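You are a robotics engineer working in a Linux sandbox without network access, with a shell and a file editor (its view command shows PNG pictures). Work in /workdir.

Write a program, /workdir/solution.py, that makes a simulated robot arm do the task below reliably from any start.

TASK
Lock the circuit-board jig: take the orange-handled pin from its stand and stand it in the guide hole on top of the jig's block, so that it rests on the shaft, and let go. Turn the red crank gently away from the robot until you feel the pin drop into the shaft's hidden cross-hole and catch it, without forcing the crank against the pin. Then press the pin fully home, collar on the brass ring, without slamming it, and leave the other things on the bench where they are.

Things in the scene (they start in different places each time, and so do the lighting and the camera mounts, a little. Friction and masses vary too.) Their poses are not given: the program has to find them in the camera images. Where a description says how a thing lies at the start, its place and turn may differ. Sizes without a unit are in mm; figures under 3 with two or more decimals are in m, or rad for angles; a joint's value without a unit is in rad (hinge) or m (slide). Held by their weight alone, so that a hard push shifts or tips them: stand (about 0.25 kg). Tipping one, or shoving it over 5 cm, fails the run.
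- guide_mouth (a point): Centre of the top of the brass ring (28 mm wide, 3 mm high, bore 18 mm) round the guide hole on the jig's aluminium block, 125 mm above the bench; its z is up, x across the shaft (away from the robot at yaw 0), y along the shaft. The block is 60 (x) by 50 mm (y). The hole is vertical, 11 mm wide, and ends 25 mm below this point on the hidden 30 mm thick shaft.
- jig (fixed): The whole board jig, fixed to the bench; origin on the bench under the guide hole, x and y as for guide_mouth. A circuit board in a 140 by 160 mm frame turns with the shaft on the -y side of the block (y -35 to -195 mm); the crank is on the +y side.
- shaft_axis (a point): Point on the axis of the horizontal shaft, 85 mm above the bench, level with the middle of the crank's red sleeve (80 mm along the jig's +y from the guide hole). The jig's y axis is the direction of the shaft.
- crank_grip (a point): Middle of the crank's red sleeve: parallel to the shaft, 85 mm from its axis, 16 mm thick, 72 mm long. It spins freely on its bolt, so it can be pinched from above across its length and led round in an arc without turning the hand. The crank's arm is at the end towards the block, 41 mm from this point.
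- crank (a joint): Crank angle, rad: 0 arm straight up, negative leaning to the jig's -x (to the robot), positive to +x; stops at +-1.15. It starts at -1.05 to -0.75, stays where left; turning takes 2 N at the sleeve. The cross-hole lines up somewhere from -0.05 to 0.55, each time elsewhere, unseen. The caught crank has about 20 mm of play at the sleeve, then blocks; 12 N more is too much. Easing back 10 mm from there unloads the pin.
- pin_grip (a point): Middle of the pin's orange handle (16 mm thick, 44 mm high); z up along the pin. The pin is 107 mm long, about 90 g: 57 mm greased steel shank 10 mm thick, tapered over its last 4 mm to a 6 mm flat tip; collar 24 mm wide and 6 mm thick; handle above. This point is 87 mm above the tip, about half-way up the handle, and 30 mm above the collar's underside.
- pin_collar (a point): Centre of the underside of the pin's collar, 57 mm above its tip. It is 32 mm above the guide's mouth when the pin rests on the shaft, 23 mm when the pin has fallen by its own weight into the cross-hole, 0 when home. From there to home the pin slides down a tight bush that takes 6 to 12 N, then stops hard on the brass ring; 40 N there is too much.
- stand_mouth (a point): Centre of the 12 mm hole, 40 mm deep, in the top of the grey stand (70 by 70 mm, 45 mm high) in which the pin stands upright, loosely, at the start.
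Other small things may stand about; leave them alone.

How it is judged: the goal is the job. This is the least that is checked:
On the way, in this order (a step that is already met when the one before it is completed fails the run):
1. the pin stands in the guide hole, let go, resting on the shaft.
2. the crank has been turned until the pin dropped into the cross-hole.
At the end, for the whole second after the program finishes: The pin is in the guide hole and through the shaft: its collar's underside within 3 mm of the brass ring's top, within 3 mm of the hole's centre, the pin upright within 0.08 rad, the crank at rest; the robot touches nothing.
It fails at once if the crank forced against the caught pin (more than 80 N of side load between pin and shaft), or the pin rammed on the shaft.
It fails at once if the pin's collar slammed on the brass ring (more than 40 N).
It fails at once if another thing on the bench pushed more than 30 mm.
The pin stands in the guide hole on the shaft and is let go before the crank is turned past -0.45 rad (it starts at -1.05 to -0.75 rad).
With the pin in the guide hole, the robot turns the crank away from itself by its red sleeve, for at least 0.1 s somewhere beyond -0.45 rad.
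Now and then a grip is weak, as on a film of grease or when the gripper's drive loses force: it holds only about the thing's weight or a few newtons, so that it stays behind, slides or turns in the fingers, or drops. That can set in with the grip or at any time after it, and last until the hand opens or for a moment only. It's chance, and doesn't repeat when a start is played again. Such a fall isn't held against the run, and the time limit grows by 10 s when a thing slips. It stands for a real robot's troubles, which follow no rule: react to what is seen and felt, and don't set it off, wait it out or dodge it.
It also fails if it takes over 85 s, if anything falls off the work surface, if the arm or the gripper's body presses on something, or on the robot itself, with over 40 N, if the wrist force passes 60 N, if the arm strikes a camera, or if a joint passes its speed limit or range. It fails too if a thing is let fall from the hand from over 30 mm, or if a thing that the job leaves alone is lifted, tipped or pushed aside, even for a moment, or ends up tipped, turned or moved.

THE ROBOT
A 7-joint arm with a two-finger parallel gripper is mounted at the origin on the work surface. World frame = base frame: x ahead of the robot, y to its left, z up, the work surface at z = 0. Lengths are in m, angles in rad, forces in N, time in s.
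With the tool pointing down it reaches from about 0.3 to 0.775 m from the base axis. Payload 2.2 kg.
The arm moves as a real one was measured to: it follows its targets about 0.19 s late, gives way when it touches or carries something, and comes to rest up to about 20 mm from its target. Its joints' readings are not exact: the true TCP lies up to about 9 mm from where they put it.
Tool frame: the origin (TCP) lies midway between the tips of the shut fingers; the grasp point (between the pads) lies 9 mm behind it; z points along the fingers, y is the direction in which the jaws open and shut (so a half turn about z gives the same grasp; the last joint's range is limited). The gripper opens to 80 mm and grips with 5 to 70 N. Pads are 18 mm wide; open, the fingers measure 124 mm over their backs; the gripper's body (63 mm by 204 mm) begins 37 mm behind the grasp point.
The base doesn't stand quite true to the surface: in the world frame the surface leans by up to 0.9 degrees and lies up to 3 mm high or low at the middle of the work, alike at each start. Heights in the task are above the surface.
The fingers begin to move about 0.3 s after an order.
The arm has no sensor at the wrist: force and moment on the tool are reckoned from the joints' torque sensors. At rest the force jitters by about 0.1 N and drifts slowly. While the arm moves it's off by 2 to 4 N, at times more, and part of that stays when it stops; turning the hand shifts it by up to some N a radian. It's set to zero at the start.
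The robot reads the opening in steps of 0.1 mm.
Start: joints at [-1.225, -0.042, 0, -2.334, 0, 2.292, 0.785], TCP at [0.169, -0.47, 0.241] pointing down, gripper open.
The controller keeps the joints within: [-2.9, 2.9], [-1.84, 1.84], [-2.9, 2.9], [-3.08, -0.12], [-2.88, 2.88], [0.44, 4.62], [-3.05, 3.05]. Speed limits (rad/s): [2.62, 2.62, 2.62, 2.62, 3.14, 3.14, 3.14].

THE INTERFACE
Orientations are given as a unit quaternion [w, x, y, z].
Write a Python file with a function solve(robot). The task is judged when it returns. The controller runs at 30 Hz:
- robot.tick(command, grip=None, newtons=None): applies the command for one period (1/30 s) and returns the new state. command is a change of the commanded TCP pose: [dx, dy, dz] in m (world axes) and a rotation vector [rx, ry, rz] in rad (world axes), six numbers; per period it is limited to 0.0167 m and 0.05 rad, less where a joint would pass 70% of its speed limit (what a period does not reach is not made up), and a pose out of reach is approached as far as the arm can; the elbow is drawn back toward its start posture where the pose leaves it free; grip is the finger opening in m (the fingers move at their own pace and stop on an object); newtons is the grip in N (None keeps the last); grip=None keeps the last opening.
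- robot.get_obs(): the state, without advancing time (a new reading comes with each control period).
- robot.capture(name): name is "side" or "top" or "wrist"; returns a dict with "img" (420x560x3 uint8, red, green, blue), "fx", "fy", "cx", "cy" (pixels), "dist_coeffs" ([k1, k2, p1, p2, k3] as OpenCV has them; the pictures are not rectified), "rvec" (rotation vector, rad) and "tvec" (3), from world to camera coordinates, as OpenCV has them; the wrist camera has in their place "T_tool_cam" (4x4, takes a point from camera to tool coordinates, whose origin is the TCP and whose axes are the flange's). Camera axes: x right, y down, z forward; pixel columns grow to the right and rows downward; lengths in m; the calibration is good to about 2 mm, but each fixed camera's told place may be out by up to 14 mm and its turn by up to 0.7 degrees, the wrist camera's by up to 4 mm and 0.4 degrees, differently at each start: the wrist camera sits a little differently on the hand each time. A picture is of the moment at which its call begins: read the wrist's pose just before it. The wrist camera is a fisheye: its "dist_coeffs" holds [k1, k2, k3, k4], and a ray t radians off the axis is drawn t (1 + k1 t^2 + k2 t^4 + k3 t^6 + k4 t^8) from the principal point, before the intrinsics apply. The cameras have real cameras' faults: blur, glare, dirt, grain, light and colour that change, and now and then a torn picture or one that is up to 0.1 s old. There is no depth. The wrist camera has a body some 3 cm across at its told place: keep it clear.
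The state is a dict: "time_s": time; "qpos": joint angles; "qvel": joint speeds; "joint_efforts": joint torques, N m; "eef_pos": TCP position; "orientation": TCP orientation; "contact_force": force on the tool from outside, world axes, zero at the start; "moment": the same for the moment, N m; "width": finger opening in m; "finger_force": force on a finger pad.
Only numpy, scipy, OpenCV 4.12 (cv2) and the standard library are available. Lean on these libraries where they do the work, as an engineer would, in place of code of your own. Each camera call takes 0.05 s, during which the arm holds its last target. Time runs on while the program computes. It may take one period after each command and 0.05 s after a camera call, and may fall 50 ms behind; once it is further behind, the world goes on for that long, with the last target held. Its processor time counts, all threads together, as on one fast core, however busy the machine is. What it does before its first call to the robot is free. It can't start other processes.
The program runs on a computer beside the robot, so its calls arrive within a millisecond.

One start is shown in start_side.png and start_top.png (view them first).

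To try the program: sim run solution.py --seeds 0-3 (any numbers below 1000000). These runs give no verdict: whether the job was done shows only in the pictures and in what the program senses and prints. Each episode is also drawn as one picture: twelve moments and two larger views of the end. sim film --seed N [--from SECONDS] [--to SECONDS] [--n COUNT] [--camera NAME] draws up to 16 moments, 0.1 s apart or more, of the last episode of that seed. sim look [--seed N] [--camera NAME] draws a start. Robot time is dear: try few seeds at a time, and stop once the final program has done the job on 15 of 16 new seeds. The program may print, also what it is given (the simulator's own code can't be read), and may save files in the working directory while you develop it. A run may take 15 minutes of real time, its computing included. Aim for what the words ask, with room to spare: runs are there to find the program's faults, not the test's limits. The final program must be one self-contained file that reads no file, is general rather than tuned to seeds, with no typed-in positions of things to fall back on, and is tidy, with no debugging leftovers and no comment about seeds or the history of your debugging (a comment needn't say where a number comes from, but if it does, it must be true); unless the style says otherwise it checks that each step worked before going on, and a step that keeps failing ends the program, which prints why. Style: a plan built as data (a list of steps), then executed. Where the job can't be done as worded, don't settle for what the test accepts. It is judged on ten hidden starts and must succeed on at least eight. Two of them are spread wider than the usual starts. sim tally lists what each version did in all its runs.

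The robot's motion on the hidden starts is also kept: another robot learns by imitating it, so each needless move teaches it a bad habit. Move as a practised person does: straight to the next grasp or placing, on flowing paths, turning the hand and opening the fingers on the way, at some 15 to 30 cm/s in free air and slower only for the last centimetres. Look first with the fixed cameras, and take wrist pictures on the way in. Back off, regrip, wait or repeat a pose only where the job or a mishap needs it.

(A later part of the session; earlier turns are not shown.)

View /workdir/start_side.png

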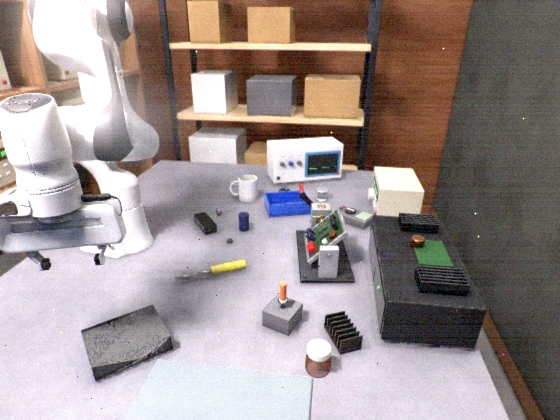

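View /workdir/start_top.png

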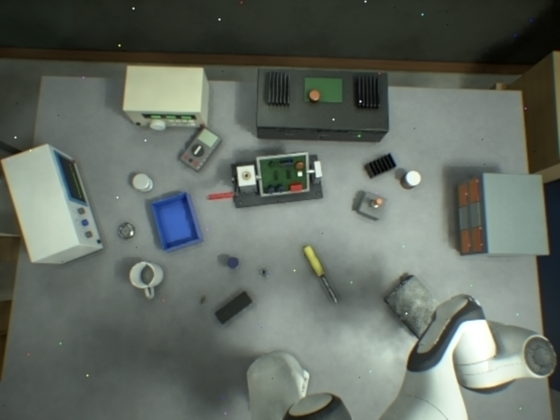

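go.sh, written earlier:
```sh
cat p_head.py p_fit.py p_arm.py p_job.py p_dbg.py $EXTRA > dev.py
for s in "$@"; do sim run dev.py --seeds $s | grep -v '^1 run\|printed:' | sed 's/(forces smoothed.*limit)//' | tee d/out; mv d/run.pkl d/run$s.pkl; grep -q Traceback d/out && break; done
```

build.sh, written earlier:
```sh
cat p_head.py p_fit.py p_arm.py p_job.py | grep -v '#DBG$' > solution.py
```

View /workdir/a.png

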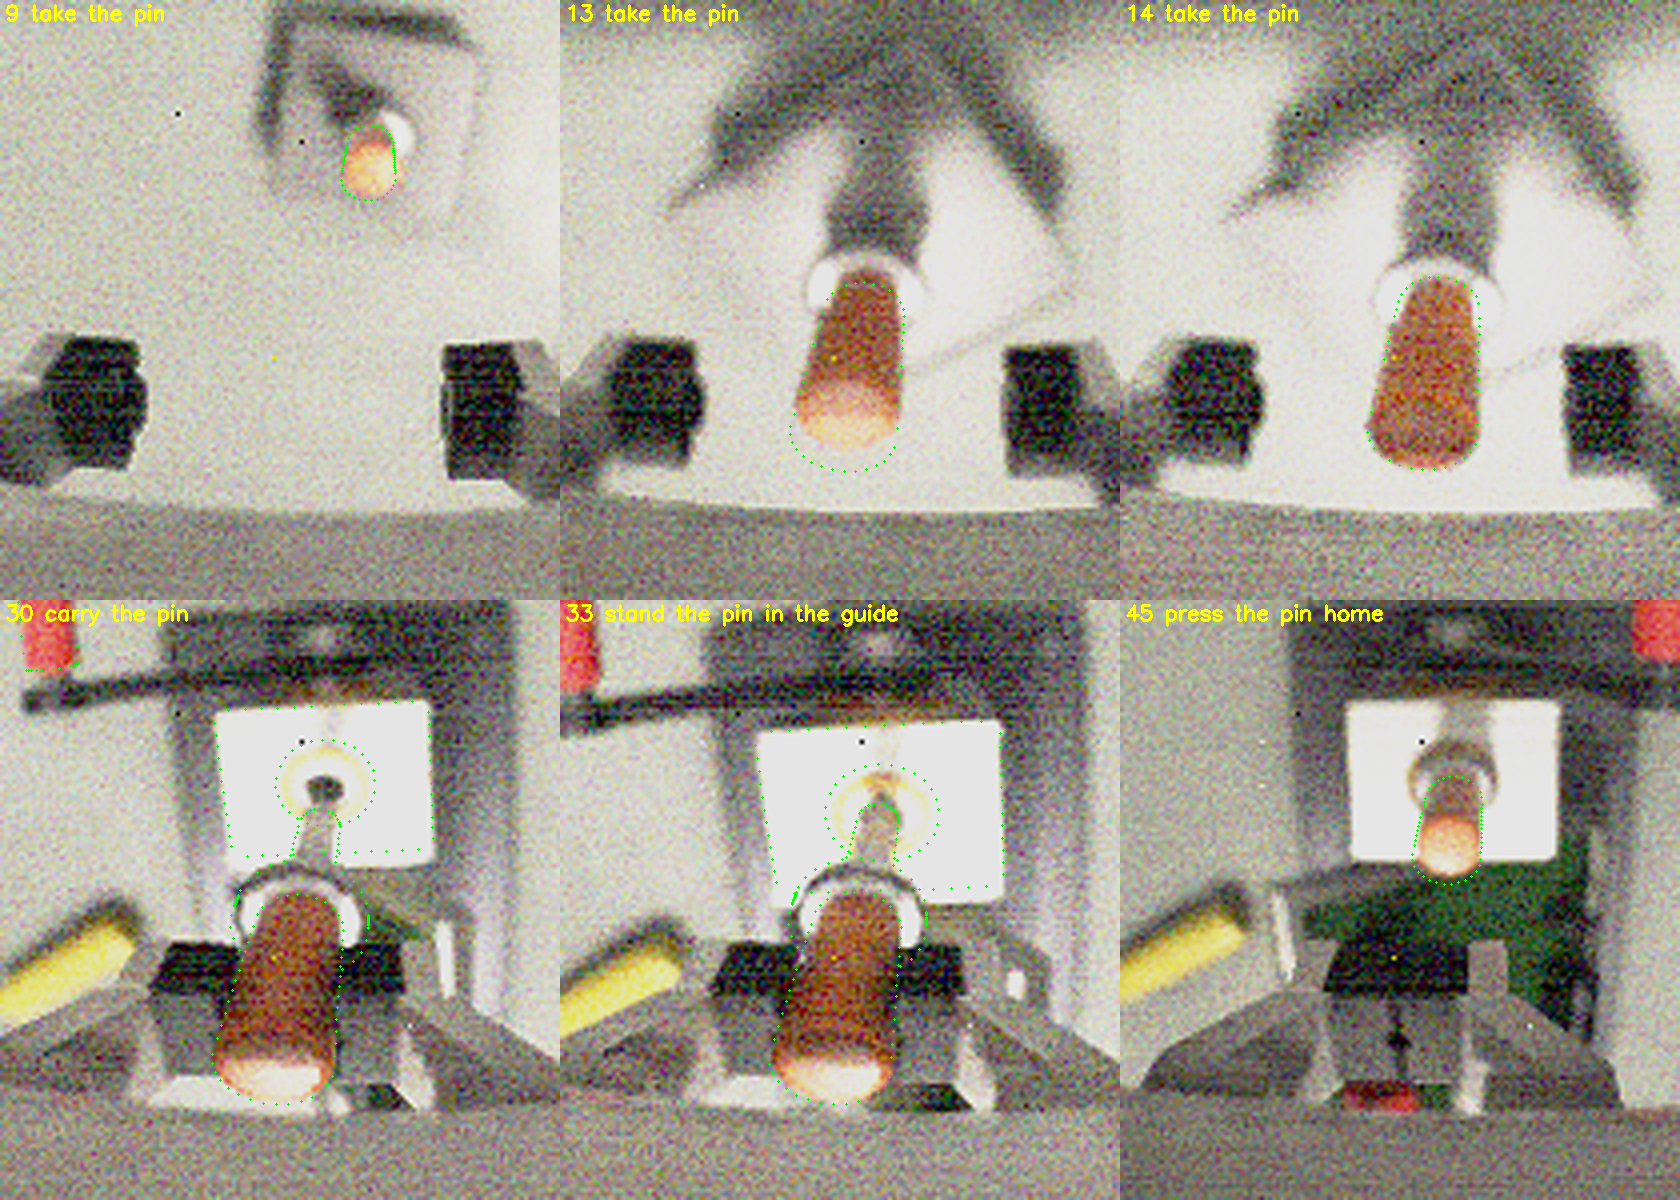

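```bash
cd /workdir && python3 - <<'E'
s=open('p_job.py').read()
def rep(a,b):
    global s
    assert s.count(a)==1,a
    s=s.replace(a,b)
rep("rest, speed, slides = arm.force(12), 0.03, [-1.0]","rest, speed, slides, stuck = arm.force(12), 0.03, [-1.0], 0.0")
rep('''            limit = TOUCH_N if off[2] < 0.007 - SHAFT_DEPTH else TOUCH_N + 2
            if arm.force(2)[2] - rest[2] > limit or aimed_depth > SHAFT_DEPTH + 0.014:
                break
            if off[2] > -0.006:
                lined_up = len(self.mouth.sightings) > 1 and np.linalg.norm(off[:2]) < 0.0018
''','''            push = arm.force(2)[2] - rest[2]
            limit = TOUCH_N + np.interp(-off[2], [0.008, 0.010, 0.017, 0.018], [6, 2, 2, 0])
            if push > limit or stuck > 0.5 or aimed_depth > SHAFT_DEPTH + 0.014:
                break
            if off[2] > -0.008 and push > 3:       # on the hole's edge: rest lightly and slide to the middle
                stuck += DT * (np.linalg.norm(off[:2]) < 0.0012)
                speed = np.clip(0.008 * (4 - push), -0.02, 0.02)
                shift = limited(arm.LEVEL @ (at_mouth - arm.aim), 0.001)
                arm.step(arm.aim + shift - speed * DT * UP, arm.LEVEL)
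                edge = locals().get("edge", 0) + 1  #DBG
            elif off[2] > -0.006:
                lined_up = len(self.mouth.sightings) > 1 and np.linalg.norm(off[:2]) < 0.0018
''')
rep('print("entry",','print("edge", locals().get("edge", 0), "entry",')
rep("if depth < SHAFT_DEPTH - 0.008:","if depth < SHAFT_DEPTH - 0.009:")
rep('''        gap = self.collar_gap()
        print("travel", round(travel * 1e3, 1), "stop", round((stop - home[2]) * 1e3, 1), "gap", round(gap * 1e3, 1), "sliding", round(sliding, 1))  #DBG
''','''        print("travel", round(travel * 1e3, 1), "stop", round((stop - home[2]) * 1e3, 1), "gap", round(self.collar_gap() * 1e3, 1), "sliding", round(sliding, 1))  #DBG
''')
rep('''        felt_home = travel > BUSH_DEPTH - 0.002 and push >= limit
        if gap > 0.008 or not (felt_home or gap < 0.002):
''','''        felt_home = travel > BUSH_DEPTH - 0.002 and push >= limit and stop < home[2] + 0.008
        if not (felt_home or self.collar_gap() < 0.002):
''')
rep('''            raise StepFailed("the pin stopped short of the brass ring")
''','''            raise StepFailed("the pin stopped short of the brass ring")
        if not arm.wait(1.0, lambda: arm.pos[2] > stop + 0.02):
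            raise StepFailed("the hand did not come clear of the pin", GIVE_UP)
        print(f"The pin went down {1000 * travel:.1f} mm to a hard stop.")
''')
open('p_job.py','w').write(s)
E
bash go.sh 150 143 151
```

```text
seed 150: ran (24.11 s, 0.44 s of it while the program computed)
  peaks : {'wrist_N': 13.47, 'joint_speed': 0.39}
    cands [(1.65, [0.486, 0.408], 't'), (0.44, [0.485, 0.417], 's'), (0.22, [0.243, 0.444], 't')]
    mount [ 0.6 -1.1 -2.8] 0.89
    edge 0 entry [ 2.1  0.1 -3. ] depth 24.5 off [  0.7  -0.2 -24.5] [-3.1 -1.5  5.2] hold [-0.3 -0.7 -7.4] [ 0.011 -0.004 -1.   ]
    crank -0.848 -0.84 [-1.  -0.9  0.4]
    caught 0.645 rise 3.7 push 6.1 True
    eased 14.5
    travel 22.2 stop 1.4 gap 3.2 sliding 6.3
    The pin went down 22.2 mm to a hard stop.
    The jig is locked after 22.8 s.
seed 150 drawn, picture: /workdir/pics/film_56_150.png
seed 143: ran (23.99 s, 0.47 s of it while the program computed)
  peaks : {'wrist_N': 14.33, 'joint_speed': 0.4}
    cands [(0.7, [0.383, -0.391], 's'), (0.7, [0.383, -0.391], 's'), (0.26, [0.534, 0.516], 't')]
    mount [ 0.6 -0.9 -3.8] 0.96
    edge 0 entry [ 0.4 -1.5 -3.7] depth 21.1 off [ -0.2  -1.6 -21.4] [-2.  -3.1  6.5] hold [ 0.5 -0.4 -6.4] [ 0.043 -0.004 -0.999]
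    crank -1.02 -1.004 [-0.6  0.2  0.1]
    caught 0.8 rise 3.9 push 5.3 True
    eased 12.4
    travel 22.6 stop -0.3 gap 9.9 sliding 10.9
    The pin went down 22.6 mm to a hard stop.
    The jig is locked after 22.6 s.
seed 143 drawn, picture: /workdir/pics/film_57_143.png
seed 151: ran (23.47 s, 0.57 s of it while the program computed)
  peaks : {'wrist_N': 13.78, 'joint_speed': 0.37}
    cands [(2.0, [0.525, -0.417], 't'), (0.7, [0.525, -0.432], 's'), (0.42, [0.597, -0.354], 't')]
    mount [0.6 1.8 2.2] 0.64
    edge 0 entry [ 1.  -0.2 -4. ] depth 23.0 off [  0.6   0.2 -23. ] [-0.  -0.1  4.4] hold [ 0.5 -0.4 -9.9] [ 0.019  0.001 -1.   ]
    crank -0.82 -0.815 [ 0.3 -0.3  0.7]
    caught 0.607 rise 3.7 push 6.4 True
    eased 14.3
    travel 22.1 stop 2.8 gap 1.4 sliding 5.8
    The pin went down 22.1 mm to a hard stop.
    The jig is locked after 22.1 s.
seed 151 drawn, picture: /workdir/pics/film_58_151.png
```

```bash
cd /workdir && cat > x_edge.py <<'E'

_step=Arm.step; _done=[]
def _s(self, aim=None, trimmed=Arm.FREE):
    if STEP[0].startswith("stand") and not _done and JOB[0].holds:
        j=JOB[0]
        if j.tip(self.R,self.pos)[2]-j.jig.mouth[2]<0.004:
            self.trim[:2]+=[0.006,0.009]; _done.append(1)
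    return _step(self,aim,trimmed)
Arm.step=_s
E
EXTRA=x_edge.py bash go.sh 152 150; python3 lg.py 152 2 stand | head -40
```

```text
seed 152: ran (25.06 s, 0.57 s of it while the program computed)
  peaks : {'wrist_N': 14.47, 'joint_speed': 0.35}
    cands [(2.0, [0.354, 0.24], 't'), (0.7, [0.385, 0.222], 's'), (0.64, [0.561, -0.468], 't')]
    mount [-1.6 -1.8  1.3] 0.96
    edge 24 entry [-0.8  0.4 -3.8] depth 24.6 off [ -1.   -0.7 -24.6] [-0.8 -1.6  6.1] hold [ 0.5 -0.4 -8.6] [ 0.006 -0.003 -1.   ]
    crank -0.928 -0.924 [-1.8 -1.   0.8]
    caught 0.528 rise 3.7 push 4.8 True
    eased 15.1
    travel 22.5 stop 1.4 gap 2.1 sliding 6.7
    The pin went down 22.5 mm to a hard stop.
    The jig is locked after 23.7 s.
seed 152 drawn, picture: /workdir/pics/film_59_152.png
seed 150: ran (25.94 s, 0.47 s of it while the program computed)
  peaks : {'wrist_N': 16.69, 'joint_speed': 0.39}
    cands [(1.65, [0.486, 0.408], 't'), (0.44, [0.485, 0.417], 's'), (0.22, [0.243, 0.444], 't')]
    mount [ 0.5 -1.1 -2.5] 0.86
    edge 25 entry [ 1.3  0.4 -3. ] depth 24.2 off [ -0.8  -1.4 -24.3] [-2.2  1.5  4.9] hold [-0.3 -0.6 -7.8] [ 0.02  -0.003 -1.   ]
    crank -0.844 -0.842 [-0.8 -0.2  0.5]
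    caught 0.663 rise 3.9 push 3.9 True
    eased 13.7
    travel 22.5 stop 1.1 gap 2.7 sliding 11.1
    The pin went down 22.5 mm to a hard stop.
    The jig is locked after 24.6 s.
seed 150 drawn, picture: /workdir/pics/film_60_150.png
stand  8.81 [580.7  41.  224.3] aim [-3.1 -1.4 -6. ] miss [-1.9 -1.5 -0.2] tr [2. 1. 3.] F [-7.8  6.   0.8] [-13.  -9.] w15.0 f45
stand  8.88 [580.3  40.5 221.7] aim [-2.8 -0.8 -5.6] miss [-1.9 -0.8 -0.1] tr [0. 2. 3.] F [-8.   5.9  0.6] [-8. -7.] w15.0 f45
stand  8.99 [579.4  39.6 218.6] aim [-2.  -0.1 -6.6] miss [-1.6  0.1 -0.7] tr [-1.  2.  1.] F [-8.7  5.3 -0.2] [-4. -6.] w15.0 f45
stand  9.06 [578.3  39.6 217.3] aim [-0.9 -0.1 -7.5] miss [-0.7  0.  -1.4] tr [ 0.  2. -0.] F [-7.6  5.6  0. ] [-6. -6.] w15.0 f45
stand  9.12 [578.   39.9 215.5] aim [-0.5 -0.4 -8. ] miss [-0.5 -0.3 -1.8] tr [-0.  1. -1.] F [-7.8  5.3 -0.3] [-3. -5.] w15.0 f45
stand  9.24 [577.2  39.9 210.8] aim [ 0.1 -0.3 -7.4] miss [ 0.2 -0.3 -0.9] tr [-0.  1.  1.] F [-8.5  4.5  0.1] [ 2. -4.] w15.0 f45
stand  9.31 [576.1  39.5 208. ] aim [ 1.2  0.  -7. ] miss [ 1.2  0.  -0.3] tr [ 7. 11.  1.] F [-8.6  4.2  0.3] [-2. -4.] w15.0 f45
stand  9.38 [576.1  39.5 205.7] aim [ 1.3  0.  -7. ] miss [ 1.3  0.  -0.4] tr [ 8. 11.  0.] F [-8.4  2.8  0.3] [-3. -4.] w15.0 f45
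stand  9.49 [578.8  43.8 202.5] aim [-1.5 -4.  -7.9] miss [-1.5 -4.2 -1.2] tr [3. 3. 0.] F [-9.9  3.7  6.6] [ 6. -2.] w15.0 f45
stand  9.56 [579.3  45.3 202.7] aim [-2.  -5.5 -7.4] miss [-2.  -5.7 -3.6] tr [2. 1. 0.] F [-11.7   3.4   8.3] [ 8. -2.] w15.0 f45
stand  9.62 [579.4  44.1 202.7] aim [-2.1 -4.3 -6.1] miss [-2.1 -4.4 -5.2] tr [3. 4. 0.] F [-11.9   4.4   9.3] [ 8. -2.] w15.0 f45
stand  9.74 [579.6  41.6 202.7] aim [-2.3 -1.9 -4.8] miss [-2.3 -1.8 -6.4] tr [2. 5. 0.] F [-9.6  5.1  6.4] [ 8. -2.] w15.0 f45
stand  9.81 [579.6  41.9 202.7] aim [-2.3 -2.2 -3.5] miss [-2.3 -2.2 -6.3] tr [1. 3. 0.] F [-10.    4.5   6.5] [ 8. -1.] w15.0 f45
stand  9.88 [579.6  42.7 202.8] aim [-2.3 -3.  -2.3] miss [-2.3 -3.  -5.7] tr [0. 0. 0.] F [-10.1   3.6   5.6] [ 8. -1.] w15.0 f45
stand  9.99 [579.7  41.7 202.8] aim [-2.4 -2.  -1.6] miss [-2.4 -1.9 -4.1] tr [-1.  2.  0.] F [-10.4   5.4   5.6] [ 8. -1.] w15.0 f45
stand  10.06 [579.7  40.9 202.8] aim [-2.5 -1.2 -0.9] miss [-2.4 -1.1 -3.2] tr [-2.  2.  0.] F [-9.8  4.9  4.9] [ 8. -1.] w15.0 f45
stand  10.12 [579.7  40.8 202.8] aim [-2.5 -1.1 -0.3] miss [-2.5 -1.1 -2.3] tr [-2.  1.  0.] F [-9.5  4.7  5.2] [ 8. -1.] w15.0 f45
stand  10.24 [579.7  41.3 202.8] aim [-2.5 -1.6  0.2] miss [-2.4 -1.6 -1.1] tr [-4. -1.  0.] F [-9.2  4.4  5.1] [ 8. -0.] w15.0 f45
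stand  10.31 [579.6  41.  202.8] aim [-2.4 -1.3  0.7] miss [-2.4 -1.3 -0.5] tr [-4. -1.  0.] F [-8.6  4.6  4.9] [ 8. -0.] w15.0 f45
stand  10.38 [579.4  40.5 202.8] aim [-2.2 -0.8  1.1] miss [-2.2 -0.8 -0. ] tr [-5. -0.  0.] F [-8.   4.5  4.4] [ 7. -0.] w15.0 f45
stand  10.49 [578.3  40.1 202.3] aim [-1.  -0.3  1.3] miss [-1.  -0.4  1.1] tr [-5. -1.  0.] F [-7.9  3.9  0.3] [1. 0.] w15.0 f45
stand  10.56 [577.2  39.9 201.8] aim [ 0.1 -0.2  0.4] miss [ 0.1 -0.2  1.7] tr [-3. -1.  0.] F [-8.   4.8  0.3] [-4. -0.] w15.0 f45
stand  10.62 [577.   39.9 201.7] aim [ 0.3 -0.2 -1.5] miss [ 0.3 -0.2  1.5] tr [-4. -1.  0.] F [-7.8  4.5  0.5] [-5.  0.] w15.0 f45
stand  10.74 [576.7  39.9 201.1] aim [ 0.6 -0.  -4.8] miss [ 0.6 -0.1  0.6] tr [-4. -1.  0.] F [-7.5  4.4  0.1] [-6.  0.] w15.0 f45
stand  10.81 [576.2  39.8 200.1] aim [ 1.1  0.  -6.1] miss [ 1.1 -0.   0.1] tr [-3. -1.  0.] F [-7.9  4.5  0.2] [-8. -1.] w15.0 f45
stand  10.88 [575.9  39.5 199. ] aim [ 1.4  0.3 -7.3] miss [ 1.4  0.3 -0.8] tr [-2. -0.  0.] F [-6.7  4.9  1. ] [-9. -2.] w15.0 f45
stand  10.99 [576.5  39.3 196.9] aim [ 0.8  0.5 -9.2] miss [ 0.8  0.5 -2.3] tr [-4. -1.  0.] F [-7.9  4.7 -0.1] [-9. -3.] w15.0 f45
stand  11.06 [576.3  39.3 194.9] aim [ 1.   0.5 -9.6] miss [ 1.   0.5 -2.7] tr [-4. -1.  0.] F [-7.   4.2 -0.8] [-11.  -3.] w15.0 f45
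stand  11.12 [576.4  39.2 192.7] aim [ 0.9  0.6 -9.2] miss [ 0.9  0.6 -2.9] tr [-4. -1.  0.] F [-5.9  3.6 -0.6] [-12.  -3.] w15.0 f45
stand  11.24 [576.7  39.2 188.4] aim [ 0.6  0.6 -7.5] miss [ 0.6  0.6 -2.4] tr [-4. -1.  0.] F [-5.4  2.7 -1.4] [-14.  -3.] w15.0 f45
stand  11.31 [576.8  39.2 186.2] aim [ 0.5  0.6 -6.8] miss [ 0.5  0.6 -2.1] tr [-4. -1.  0.] F [-6.4  2.9 -2. ] [-15.  -3.] w15.0 f45
stand  11.38 [576.8  39.2 184.2] aim [ 0.4  0.6 -6.3] miss [ 0.4  0.6 -2. ] tr [-4. -1.  0.] F [-6.2  3.1 -2.2] [-16.  -3.] w15.0 f45
stand  11.49 [577.   39.3 181.3] aim [ 0.3  0.6 -5.9] miss [ 0.3  0.6 -1.8] tr [-4. -1.  0.] F [-6.4  3.7 -2.5] [-17.  -3.] w15.0 f45
stand  11.56 [577.2  39.3 180.8] aim [ 0.1  0.5 -6.9] miss [ 0.1  0.5 -2.8] tr [-4. -1.  0.] F [-7.6  3.5  1.9] [-16.  -3.] w15.0 f45
stand  11.62 [577.2  39.3 180.8] aim [ 0.1  0.5 -8.4] miss [ 0.1  0.5 -4.3] tr [-4. -1.  0.] F [-7.6  3.3  2.9] [-16.  -3.] w15.0 f45
stand  11.74 [577.3  39.3 180.8] aim [  0.    0.5 -10.9] miss [ 0.   0.5 -6.8] tr [-4. -1.  0.] F [-8.   3.6  2.8] [-16.  -3.] w15.0 f45
stand  11.81 [577.3  39.3 180.7] aim [  0.    0.6 -12.3] miss [ 0.   0.5 -8.2] tr [-4. -1.  0.] F [-8.3  3.6  3.8] [-16.  -3.] w15.0 f45
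stand  11.88 [577.3  39.3 180.7] aim [ -0.1   0.5 -13.7] miss [-0.1  0.5 -9.6] tr [-4. -1.  0.] F [-8.6  3.7  5.1] [-15.  -3.] w15.0 f45
stand  12.04 [577.5  39.3 180.8] aim [-0.2  0.6 -0.2] miss [-0.2  0.6 -0.2] tr [-4. -1.  0.] F [-9.2  3.9  1.1] [-14.  -2.] w15.0 f45
stand  12.11 [577.5  39.3 180.9] aim [-0.2  0.5 -0.3] miss [-0.2  0.5 -0.3] tr [-4. -1.  0.] F [-8.2  3.5  0.7] [-14.  -3.] w15.0 f45
```

```bash
cd /workdir && python3 - <<'E'
s=open('p_job.py').read()
l="                shift = limited(arm.LEVEL @ (at_mouth - arm.aim), 0.001)\n"
assert s.count(l)==2
s=s.replace(l,"")
a="            if off[2] > -0.008 and push > 3:"
s=s.replace(a,l[4:]+a)
if not s.endswith("\n"): s+="\n"
open('p_job.py','w').write(s)
E
bash build.sh; python3 - <<'E'
import ast,re
s=open('/workdir/solution.py').read()
t=ast.parse(s)
names=set(n.id for n in ast.walk(t) if isinstance(n,ast.Name) and isinstance(n.ctx,ast.Store))|set(n.name for n in ast.walk(t) if isinstance(n,(ast.FunctionDef,ast.ClassDef)))|set(n.attr for n in ast.walk(t) if isinstance(n,ast.Attribute) and isinstance(n.ctx,ast.Store))
print([n for n in names if len(re.findall(r'\b'+n+r'\b',s))<2])
print(re.findall(r'.*(?:DBG|seed|SHOTS|LOG|print\().*',s)); print(len(s.splitlines()), max(map(len,s.splitlines())))
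print([ (m.start(), m.group()) for m in re.finditer(r'[^\n]\n\n?(?:class |def |# -----)[^\n]*|\n{4,}',s)])
E
```

```text
['solve']
['        print(f"The pin went down {1000 * travel:.1f} mm to a hard stop.")', '            print(f"{job.arm.time:.1f} s, {step.name}: {failure}")', '                print(f"Giving up, because {failure}.")', '    print(f"The jig is locked after {job.arm.time:.1f} s.")']
1186 119
[(2311, 's\n\nclass View:'), (11060, '.\n\ndef outline(eye, points, tangents, outward):'), (13647, '.\n\ndef handle_edges(eye, grip, R):'), (22877, 'm\n\ndef hand_pose(yaw, lean=0.0):'), (30079, 'b\n\ndef hand_clearance(jig, grasp, R):')]
```

```bash
cd /workdir && wc -l p_head.py p_fit.py p_arm.py p_job.py solution.py && md5sum solution.py && sim run solution.py --seeds 200-203
```

```text
   254 p_head.py
   226 p_fit.py
   179 p_arm.py
   548 p_job.py
  1186 solution.py
  2393 total
3f4195581cf9695da305101a1d8b33dc  solution.py
seed 200: ran (22.96 s, 0.54 s of it while the program computed)
  peaks (forces smoothed over 0.04 s; joint_speed as a share of its limit): {'wrist_N': 14.05, 'joint_speed': 0.51}
  printed:
    The pin went down 22.1 mm to a hard stop.
    The jig is locked after 21.7 s.
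seed 201: ran (23.94 s, 0.49 s of it while the program computed)
  peaks (forces smoothed over 0.04 s; joint_speed as a share of its limit): {'wrist_N': 13.95, 'joint_speed': 0.32}
  printed:
    The pin went down 22.6 mm to a hard stop.
    The jig is locked after 22.6 s.
seed 202: ran (22.97 s, 0.45 s of it while the program computed)
  peaks (forces smoothed over 0.04 s; joint_speed as a share of its limit): {'wrist_N': 13.7, 'joint_speed': 0.38}
  printed:
    The pin went down 22.5 mm to a hard stop.
    The jig is locked after 21.7 s.
seed 203: ran (22.43 s, 0.5 s of it while the program computed)
  peaks (forces smoothed over 0.04 s; joint_speed as a share of its limit): {'wrist_N': 14.62, 'joint_speed': 0.32}
  printed:
    The pin went down 22.4 mm to a hard stop.
    The jig is locked after 21.1 s.
seed 200 drawn, picture: /workdir/pics/film_64_200.png
seed 201 drawn, picture: /workdir/pics/film_64_201.png
seed 202 drawn, picture: /workdir/pics/film_64_202.png
seed 203 drawn, picture: /workdir/pics/film_64_203.png
4 run
```

View /workdir/pics/film_64_200.png

```bash
cd /workdir && sim run solution.py --seeds 204-209 | sed 's/(forces smoothed.*limit)//' | grep -v printed:
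```

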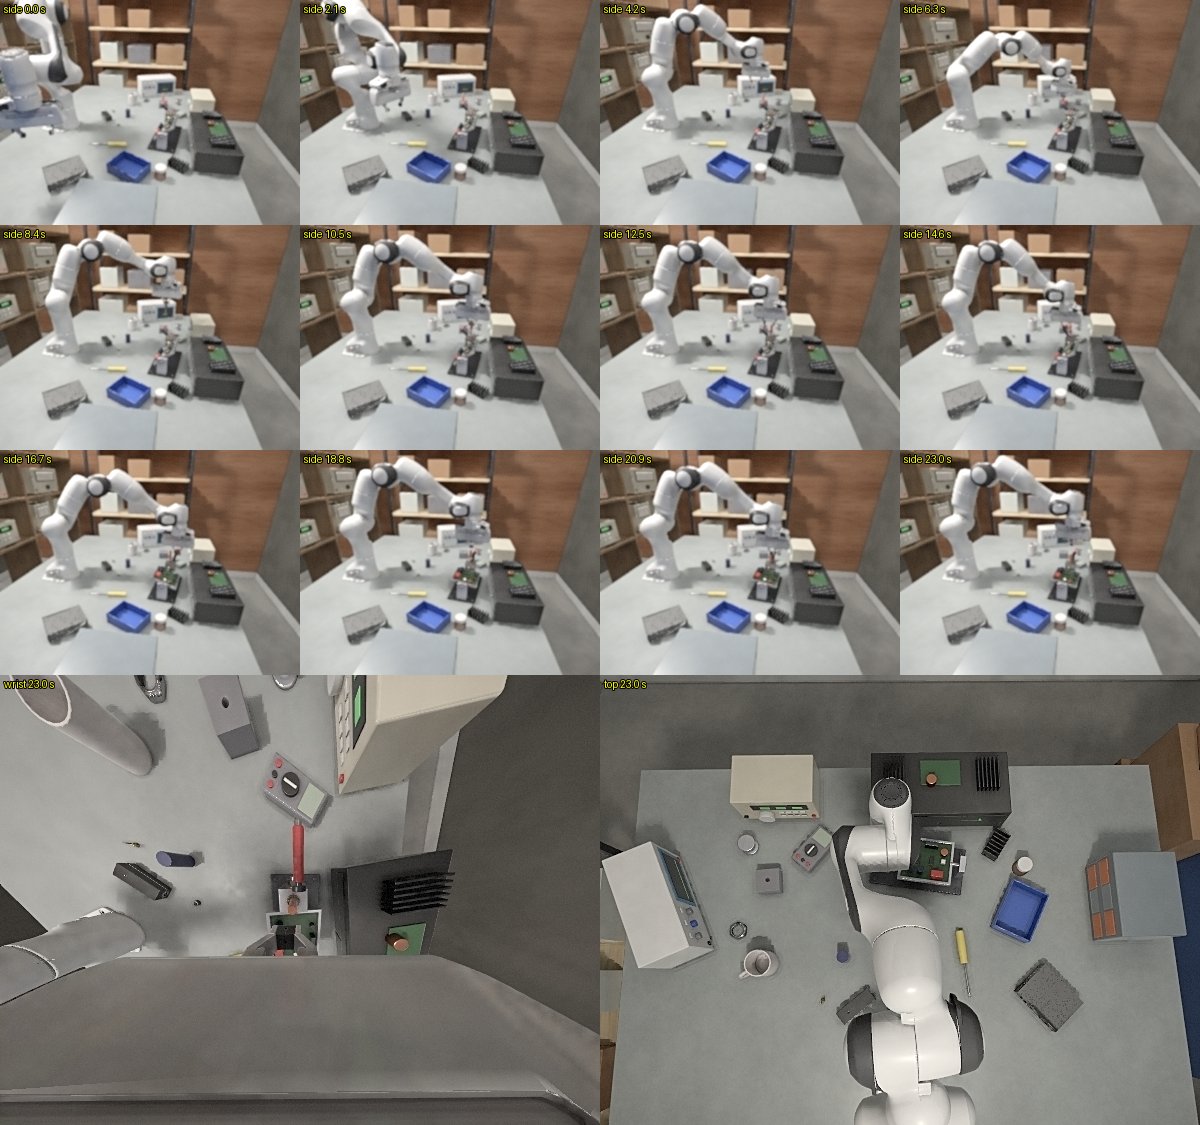

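```text
seed 204: ran (21.78 s, 0.45 s of it while the program computed)
  peaks : {'wrist_N': 13.32, 'joint_speed': 0.26}
    The pin went down 22.6 mm to a hard stop.
    The jig is locked after 20.5 s.
seed 205: ran (22.52 s, 0.47 s of it while the program computed)
  peaks : {'wrist_N': 13.68, 'joint_speed': 0.28}
    The pin went down 22.7 mm to a hard stop.
    The jig is locked after 21.2 s.
seed 206: ran (23.3 s, 0.52 s of it while the program computed)
  peaks : {'wrist_N': 14.3, 'joint_speed': 0.38}
    The pin went down 22.0 mm to a hard stop.
    The jig is locked after 22.0 s.
seed 207: ran (23.26 s, 0.47 s of it while the program computed)
  peaks : {'wrist_N': 17.8, 'joint_speed': 0.4}
    The pin went down 22.6 mm to a hard stop.
    The jig is locked after 22.0 s.
seed 208: ran (22.67 s, 0.42 s of it while the program computed)
  peaks : {'wrist_N': 14.06, 'joint_speed': 0.37}
    The pin went down 22.1 mm to a hard stop.
    The jig is locked after 21.4 s.
seed 209: ran (21.69 s, 0.41 s of it while the program computed)
  peaks : {'wrist_N': 14.75, 'joint_speed': 0.29}
    The pin went down 22.6 mm to a hard stop.
    The jig is locked after 20.4 s.
seed 204 drawn, picture: /workdir/pics/film_70_204.png
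seed 205 drawn, picture: /workdir/pics/film_70_205.png
seed 206 drawn, picture: /workdir/pics/film_70_206.png
seed 207 drawn, picture: /workdir/pics/film_70_207.png
seed 208 drawn, picture: /workdir/pics/film_70_208.png
seed 209 drawn, picture: /workdir/pics/film_70_209.png
6 run
```

```bash
cd /workdir && sim run solution.py --seeds 210-215 | sed 's/(forces smoothed.*limit)//' | grep -v printed: ; python3 - <<'E'
import cv2,glob,numpy as np
I=[];T=[]
for s in range(200,216):
    im=cv2.imread(sorted(glob.glob(f'/workdir/pics/film_*_{s}.png'))[-1])
    c=cv2.resize(im[850:960,240:350],None,fx=3.4,fy=3.4,interpolation=cv2.INTER_CUBIC)
    cv2.putText(c,str(s),(5,25),0,.8,(0,255,255),2);I.append(c)
    t=im[730:1070,680:1130].copy();cv2.putText(t,str(s),(5,25),0,.8,(0,255,255),2);T.append(t)
cv2.imwrite('/workdir/a.png',np.vstack([np.hstack(I[i:i+4]) for i in range(0,16,4)]))
cv2.imwrite('/workdir/b.png',np.vstack([np.hstack(T[i:i+4]) for i in range(0,16,4)]))
E
sim tally | tail -60
```

View /workdir/a.png

View /workdir/b.png

```text
seed 210: ran (22.74 s, 0.51 s of it while the program computed)
  peaks : {'wrist_N': 13.08, 'joint_speed': 0.36}
    The pin went down 22.4 mm to a hard stop.
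    The jig is locked after 21.4 s.
seed 211: ran (25.01 s, 0.47 s of it while the program computed)
  peaks : {'wrist_N': 16.21, 'joint_speed': 0.35}
    The pin went down 22.8 mm to a hard stop.
    The jig is locked after 23.7 s.
seed 212: ran (22.31 s, 0.51 s of it while the program computed)
  peaks : {'wrist_N': 14.81, 'joint_speed': 0.38}
    The pin went down 22.5 mm to a hard stop.
    The jig is locked after 21.0 s.
seed 213: ran (23.6 s, 0.52 s of it while the program computed)
  peaks : {'wrist_N': 17.6, 'joint_speed': 0.35}
    The pin went down 22.5 mm to a hard stop.
    The jig is locked after 22.3 s.
seed 214: ran (22.47 s, 0.44 s of it while the program computed)
  peaks : {'wrist_N': 14.47, 'joint_speed': 0.37}
    The pin went down 22.1 mm to a hard stop.
    The jig is locked after 21.2 s.
seed 215: ran (22.59 s, 0.41 s of it while the program computed)
  peaks : {'wrist_N': 13.49, 'joint_speed': 0.35}
    The pin went down 22.2 mm to a hard stop.
    The jig is locked after 21.3 s.
seed 210 drawn, picture: /workdir/pics/film_76_210.png
seed 211 drawn, picture: /workdir/pics/film_76_211.png
seed 212 drawn, picture: /workdir/pics/film_76_212.png
seed 213 drawn, picture: /workdir/pics/film_76_213.png
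seed 214 drawn, picture: /workdir/pics/film_76_214.png
seed 215 drawn, picture: /workdir/pics/film_76_215.png
6 run
versions 1-5: 29 runs
version 6, dev.py: 1 runs, on seeds 5; peak wrist force 4 N, highest fall 76 mm, largest shift of a thing to be left alone 7 mm
version 7, dev.py: 4 runs, on seeds 1,5,11,18; peak wrist force 23 N, highest fall 1 mm, largest shift of a thing to be left alone 4 mm
version 8, dev.py: 6 runs, on seeds 3,6,9,12,14-15; peak wrist force 6 N, highest fall 0 mm, largest shift of a thing to be left alone 3 mm
version 9, dev.py: 3 runs, on seeds 20-22; peak wrist force 17 N, highest fall 1 mm, largest shift of a thing to be left alone 3 mm
version 10, dev.py: 1 runs, on seeds 8; peak wrist force 3 N, highest fall 148 mm, largest shift of a thing to be left alone 3 mm
version 11, dev.py: 1 runs, on seeds 20; peak wrist force 24 N, highest fall 1 mm, largest shift of a thing to be left alone 3 mm
version 12, dev.py: 3 runs, on seeds 1,11,19; peak wrist force 28 N, highest fall 134 mm, largest shift of a thing to be left alone 5 mm
version 13, dev.py: 4 runs, on seeds 102,132,143,177; peak wrist force 29 N, highest fall 1 mm, largest shift of a thing to be left alone 4 mm
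version 14, dev.py: 3 runs, on seeds 132,143,150; peak wrist force 16 N, highest fall 1 mm, largest shift of a thing to be left alone 4 mm
version 15, dev.py: 3 runs, on seeds 143,150-151; peak wrist force 14 N, highest fall 1 mm, largest shift of a thing to be left alone 3 mm
version 16, dev.py: 2 runs, on seeds 150,152; peak wrist force 17 N, highest fall 1 mm, largest shift of a thing to be left alone 3 mm
version 17, solution.py as it stands: 16 runs, on seeds 200-215; peak wrist force 18 N, highest fall 2 mm, largest shift of a thing to be left alone 4 mm
```

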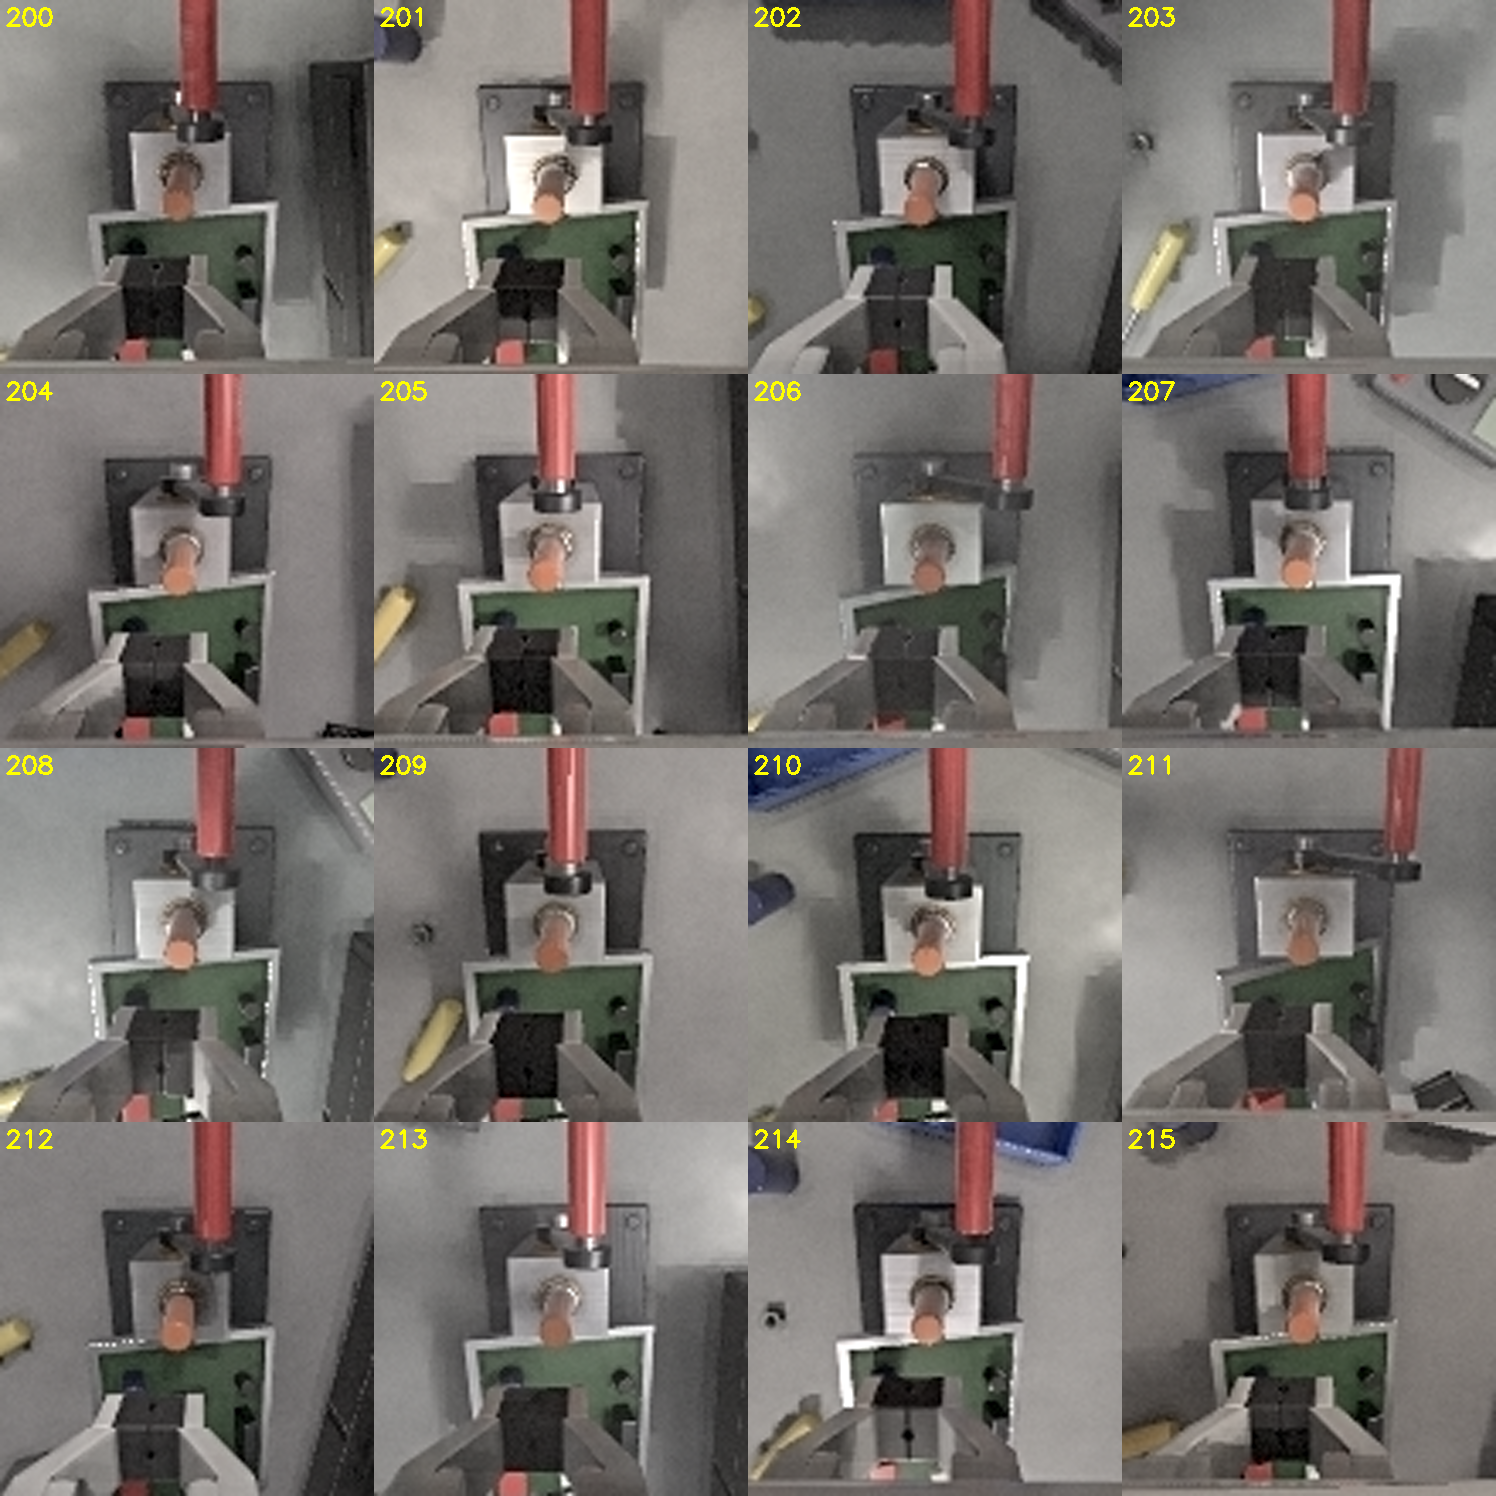

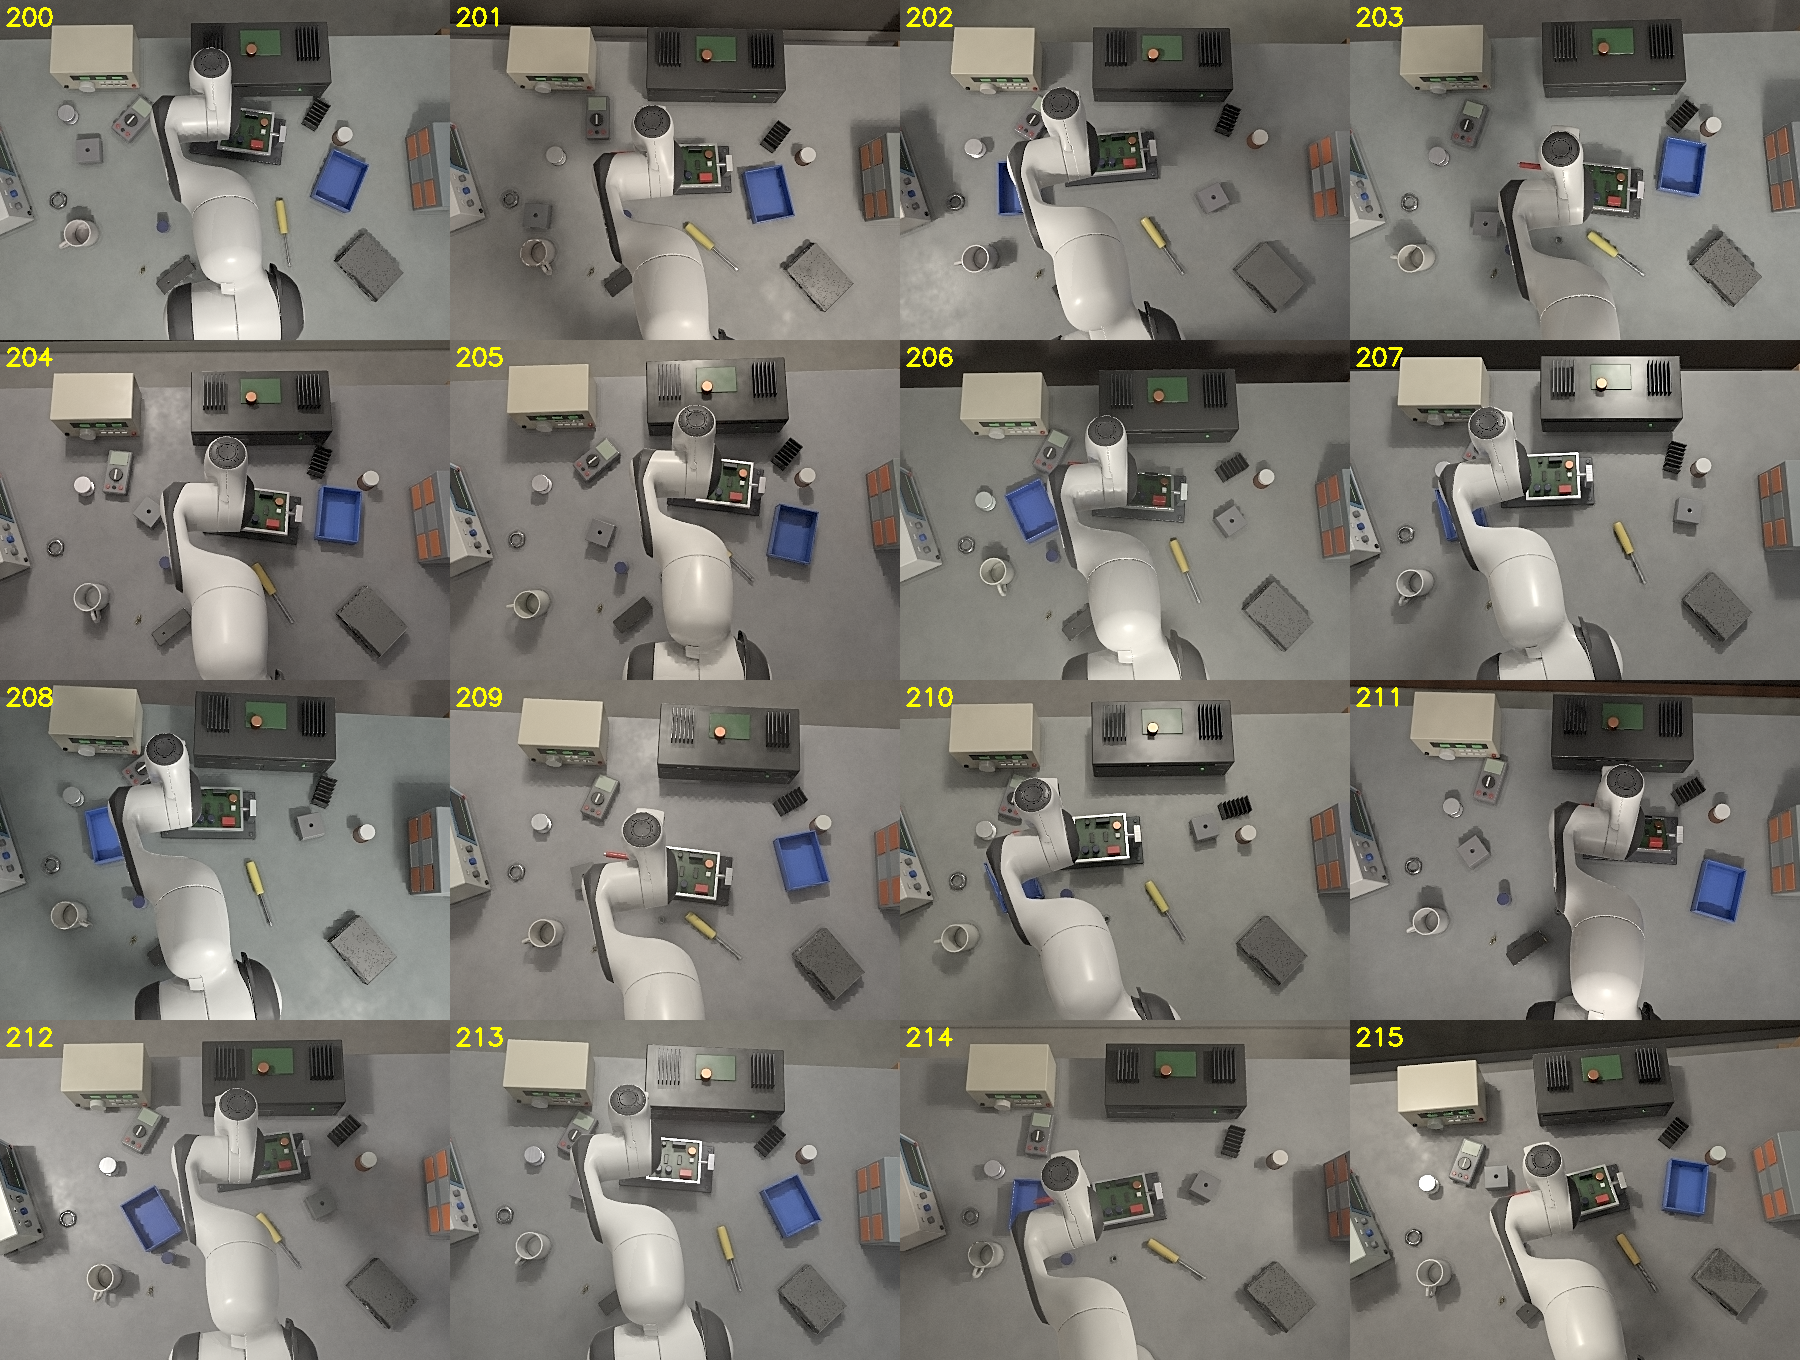

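```bash
cd /workdir && cat > idle.py <<'E'
def solve(robot):
    for _ in range(45):
        robot.tick([0] * 6)
E
sim run idle.py --seeds 200-201 | head -6; sim tally | tail -3; md5sum solution.py
```

```text
seed 200: ran (2.8 s)
  peaks (forces smoothed over 0.04 s; joint_speed as a share of its limit): {'wrist_N': 0.05, 'joint_speed': 0.0}
seed 201: ran (2.8 s)
  peaks (forces smoothed over 0.04 s; joint_speed as a share of its limit): {'wrist_N': 0.05, 'joint_speed': 0.0}
seed 200 drawn, picture: /workdir/pics/film_78_200.png
seed 201 drawn, picture: /workdir/pics/film_78_201.png
version 16, dev.py: 2 runs, on seeds 150,152; peak wrist force 17 N, highest fall 1 mm, largest shift of a thing to be left alone 3 mm
version 17, solution.py as it stands: 16 runs, on seeds 200-215; peak wrist force 18 N, highest fall 2 mm, largest shift of a thing to be left alone 4 mm
version 18, idle.py: 2 runs, on seeds 200-201; peak wrist force 0 N, highest fall 0 mm, largest shift of a thing to be left alone 0 mm
3f4195581cf9695da305101a1d8b33dc  solution.py
```

```bash
cd /workdir && rm idle.py; for s in 202 205 206 207 208 210 211 212 214; do sim film --seed $s --camera top --from 0 --to 21 --n 2; done | tee d/films; python3 - <<'E'
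import re,cv2,numpy as np
I=[]
for f in re.findall(r'/workdir/\S+png',open('/workdir/d/films').read()):
    im=cv2.imread(f);h=im.shape[0];w=h*4//3
    a,b=im[:,:w].astype(float),im[:,w:2*w].astype(float)
    d=np.clip(128+3*(b-a),0,255).astype('u1');d=cv2.resize(d,(560,420));cv2.putText(d,f[-12:],(5,410),0,.6,(0,255,255),2);I.append(d)
print(im.shape)
cv2.imwrite('/workdir/a.png',np.vstack([np.hstack(I[i:i+3]) for i in range(0,9,3)]))
E
```

View /workdir/a.png

```text
picture: /workdir/pics/part_2_202.png
picture: /workdir/pics/part_3_205.png
picture: /workdir/pics/part_4_206.png
picture: /workdir/pics/part_5_207.png
picture: /workdir/pics/part_6_208.png
picture: /workdir/pics/part_7_210.png
picture: /workdir/pics/part_8_211.png
picture: /workdir/pics/part_9_212.png
picture: /workdir/pics/part_10_214.png
(450, 1200, 3)
```

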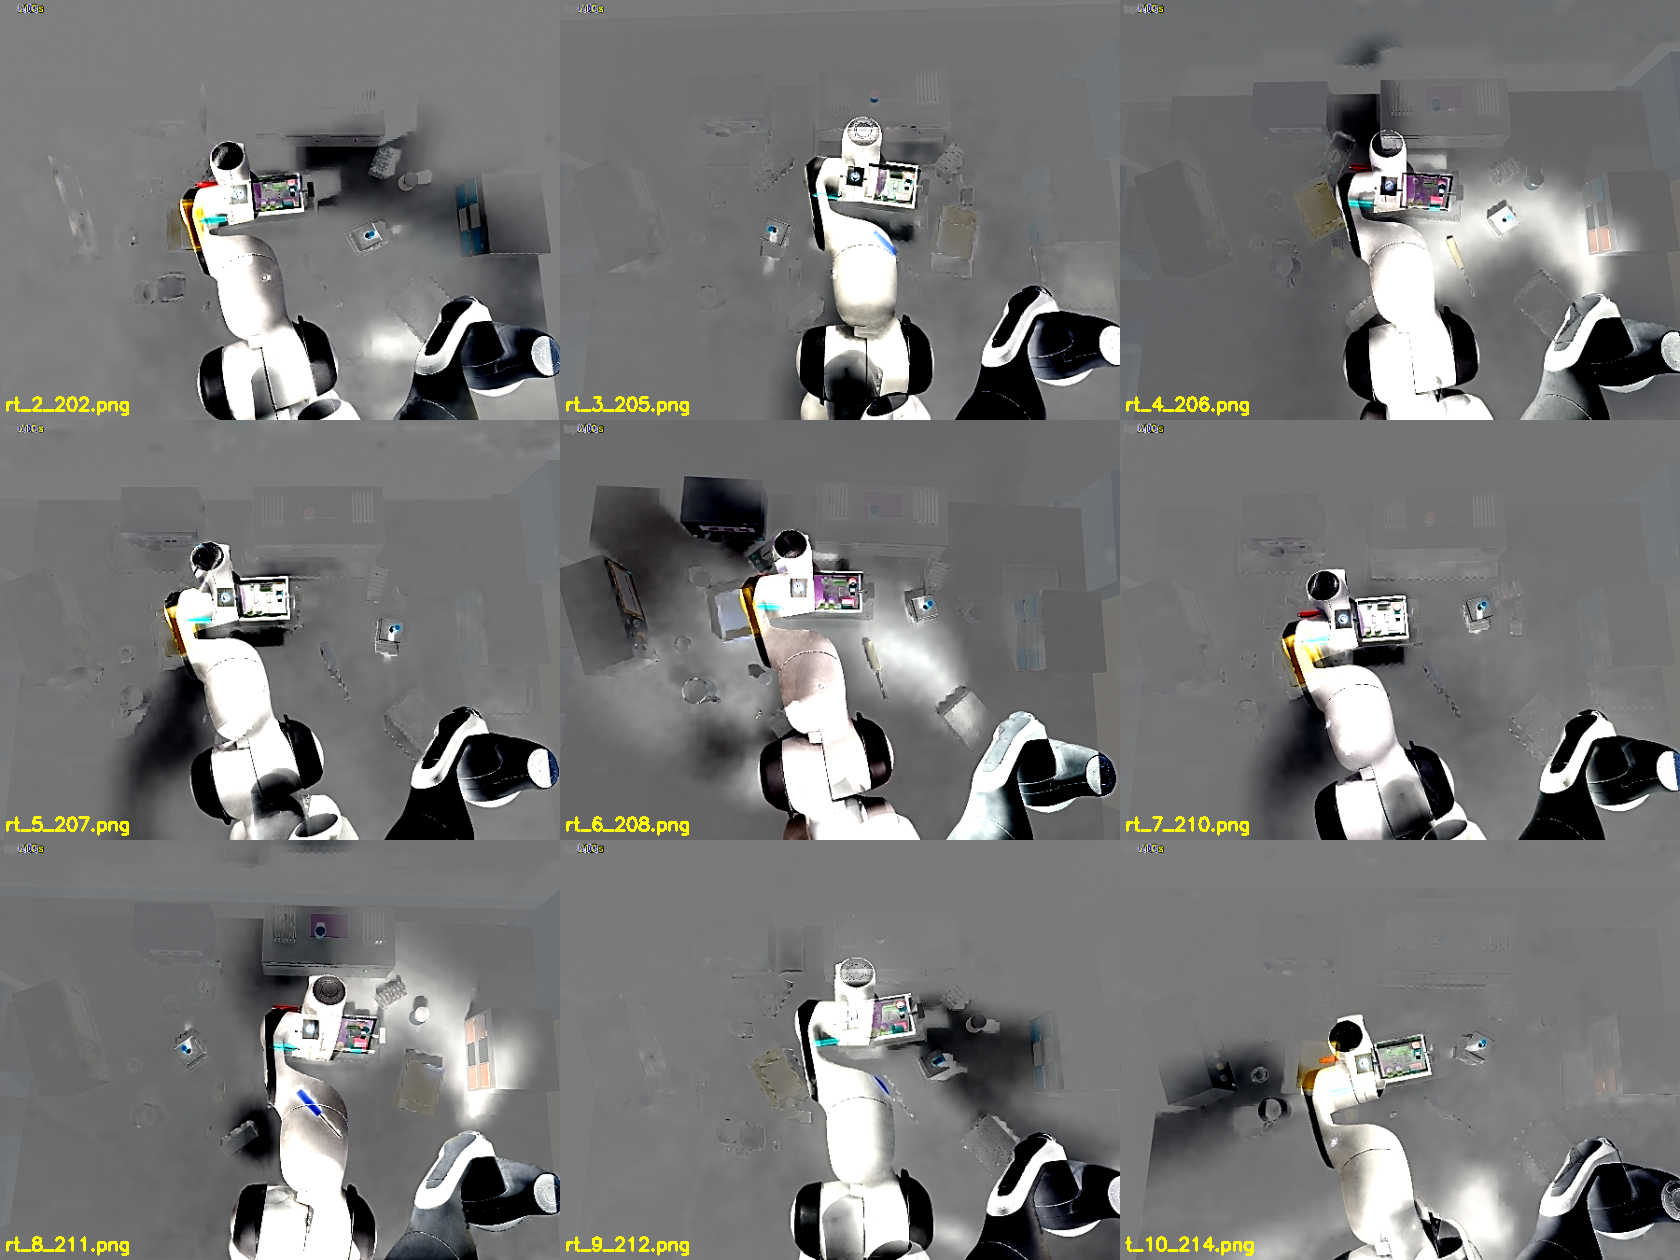

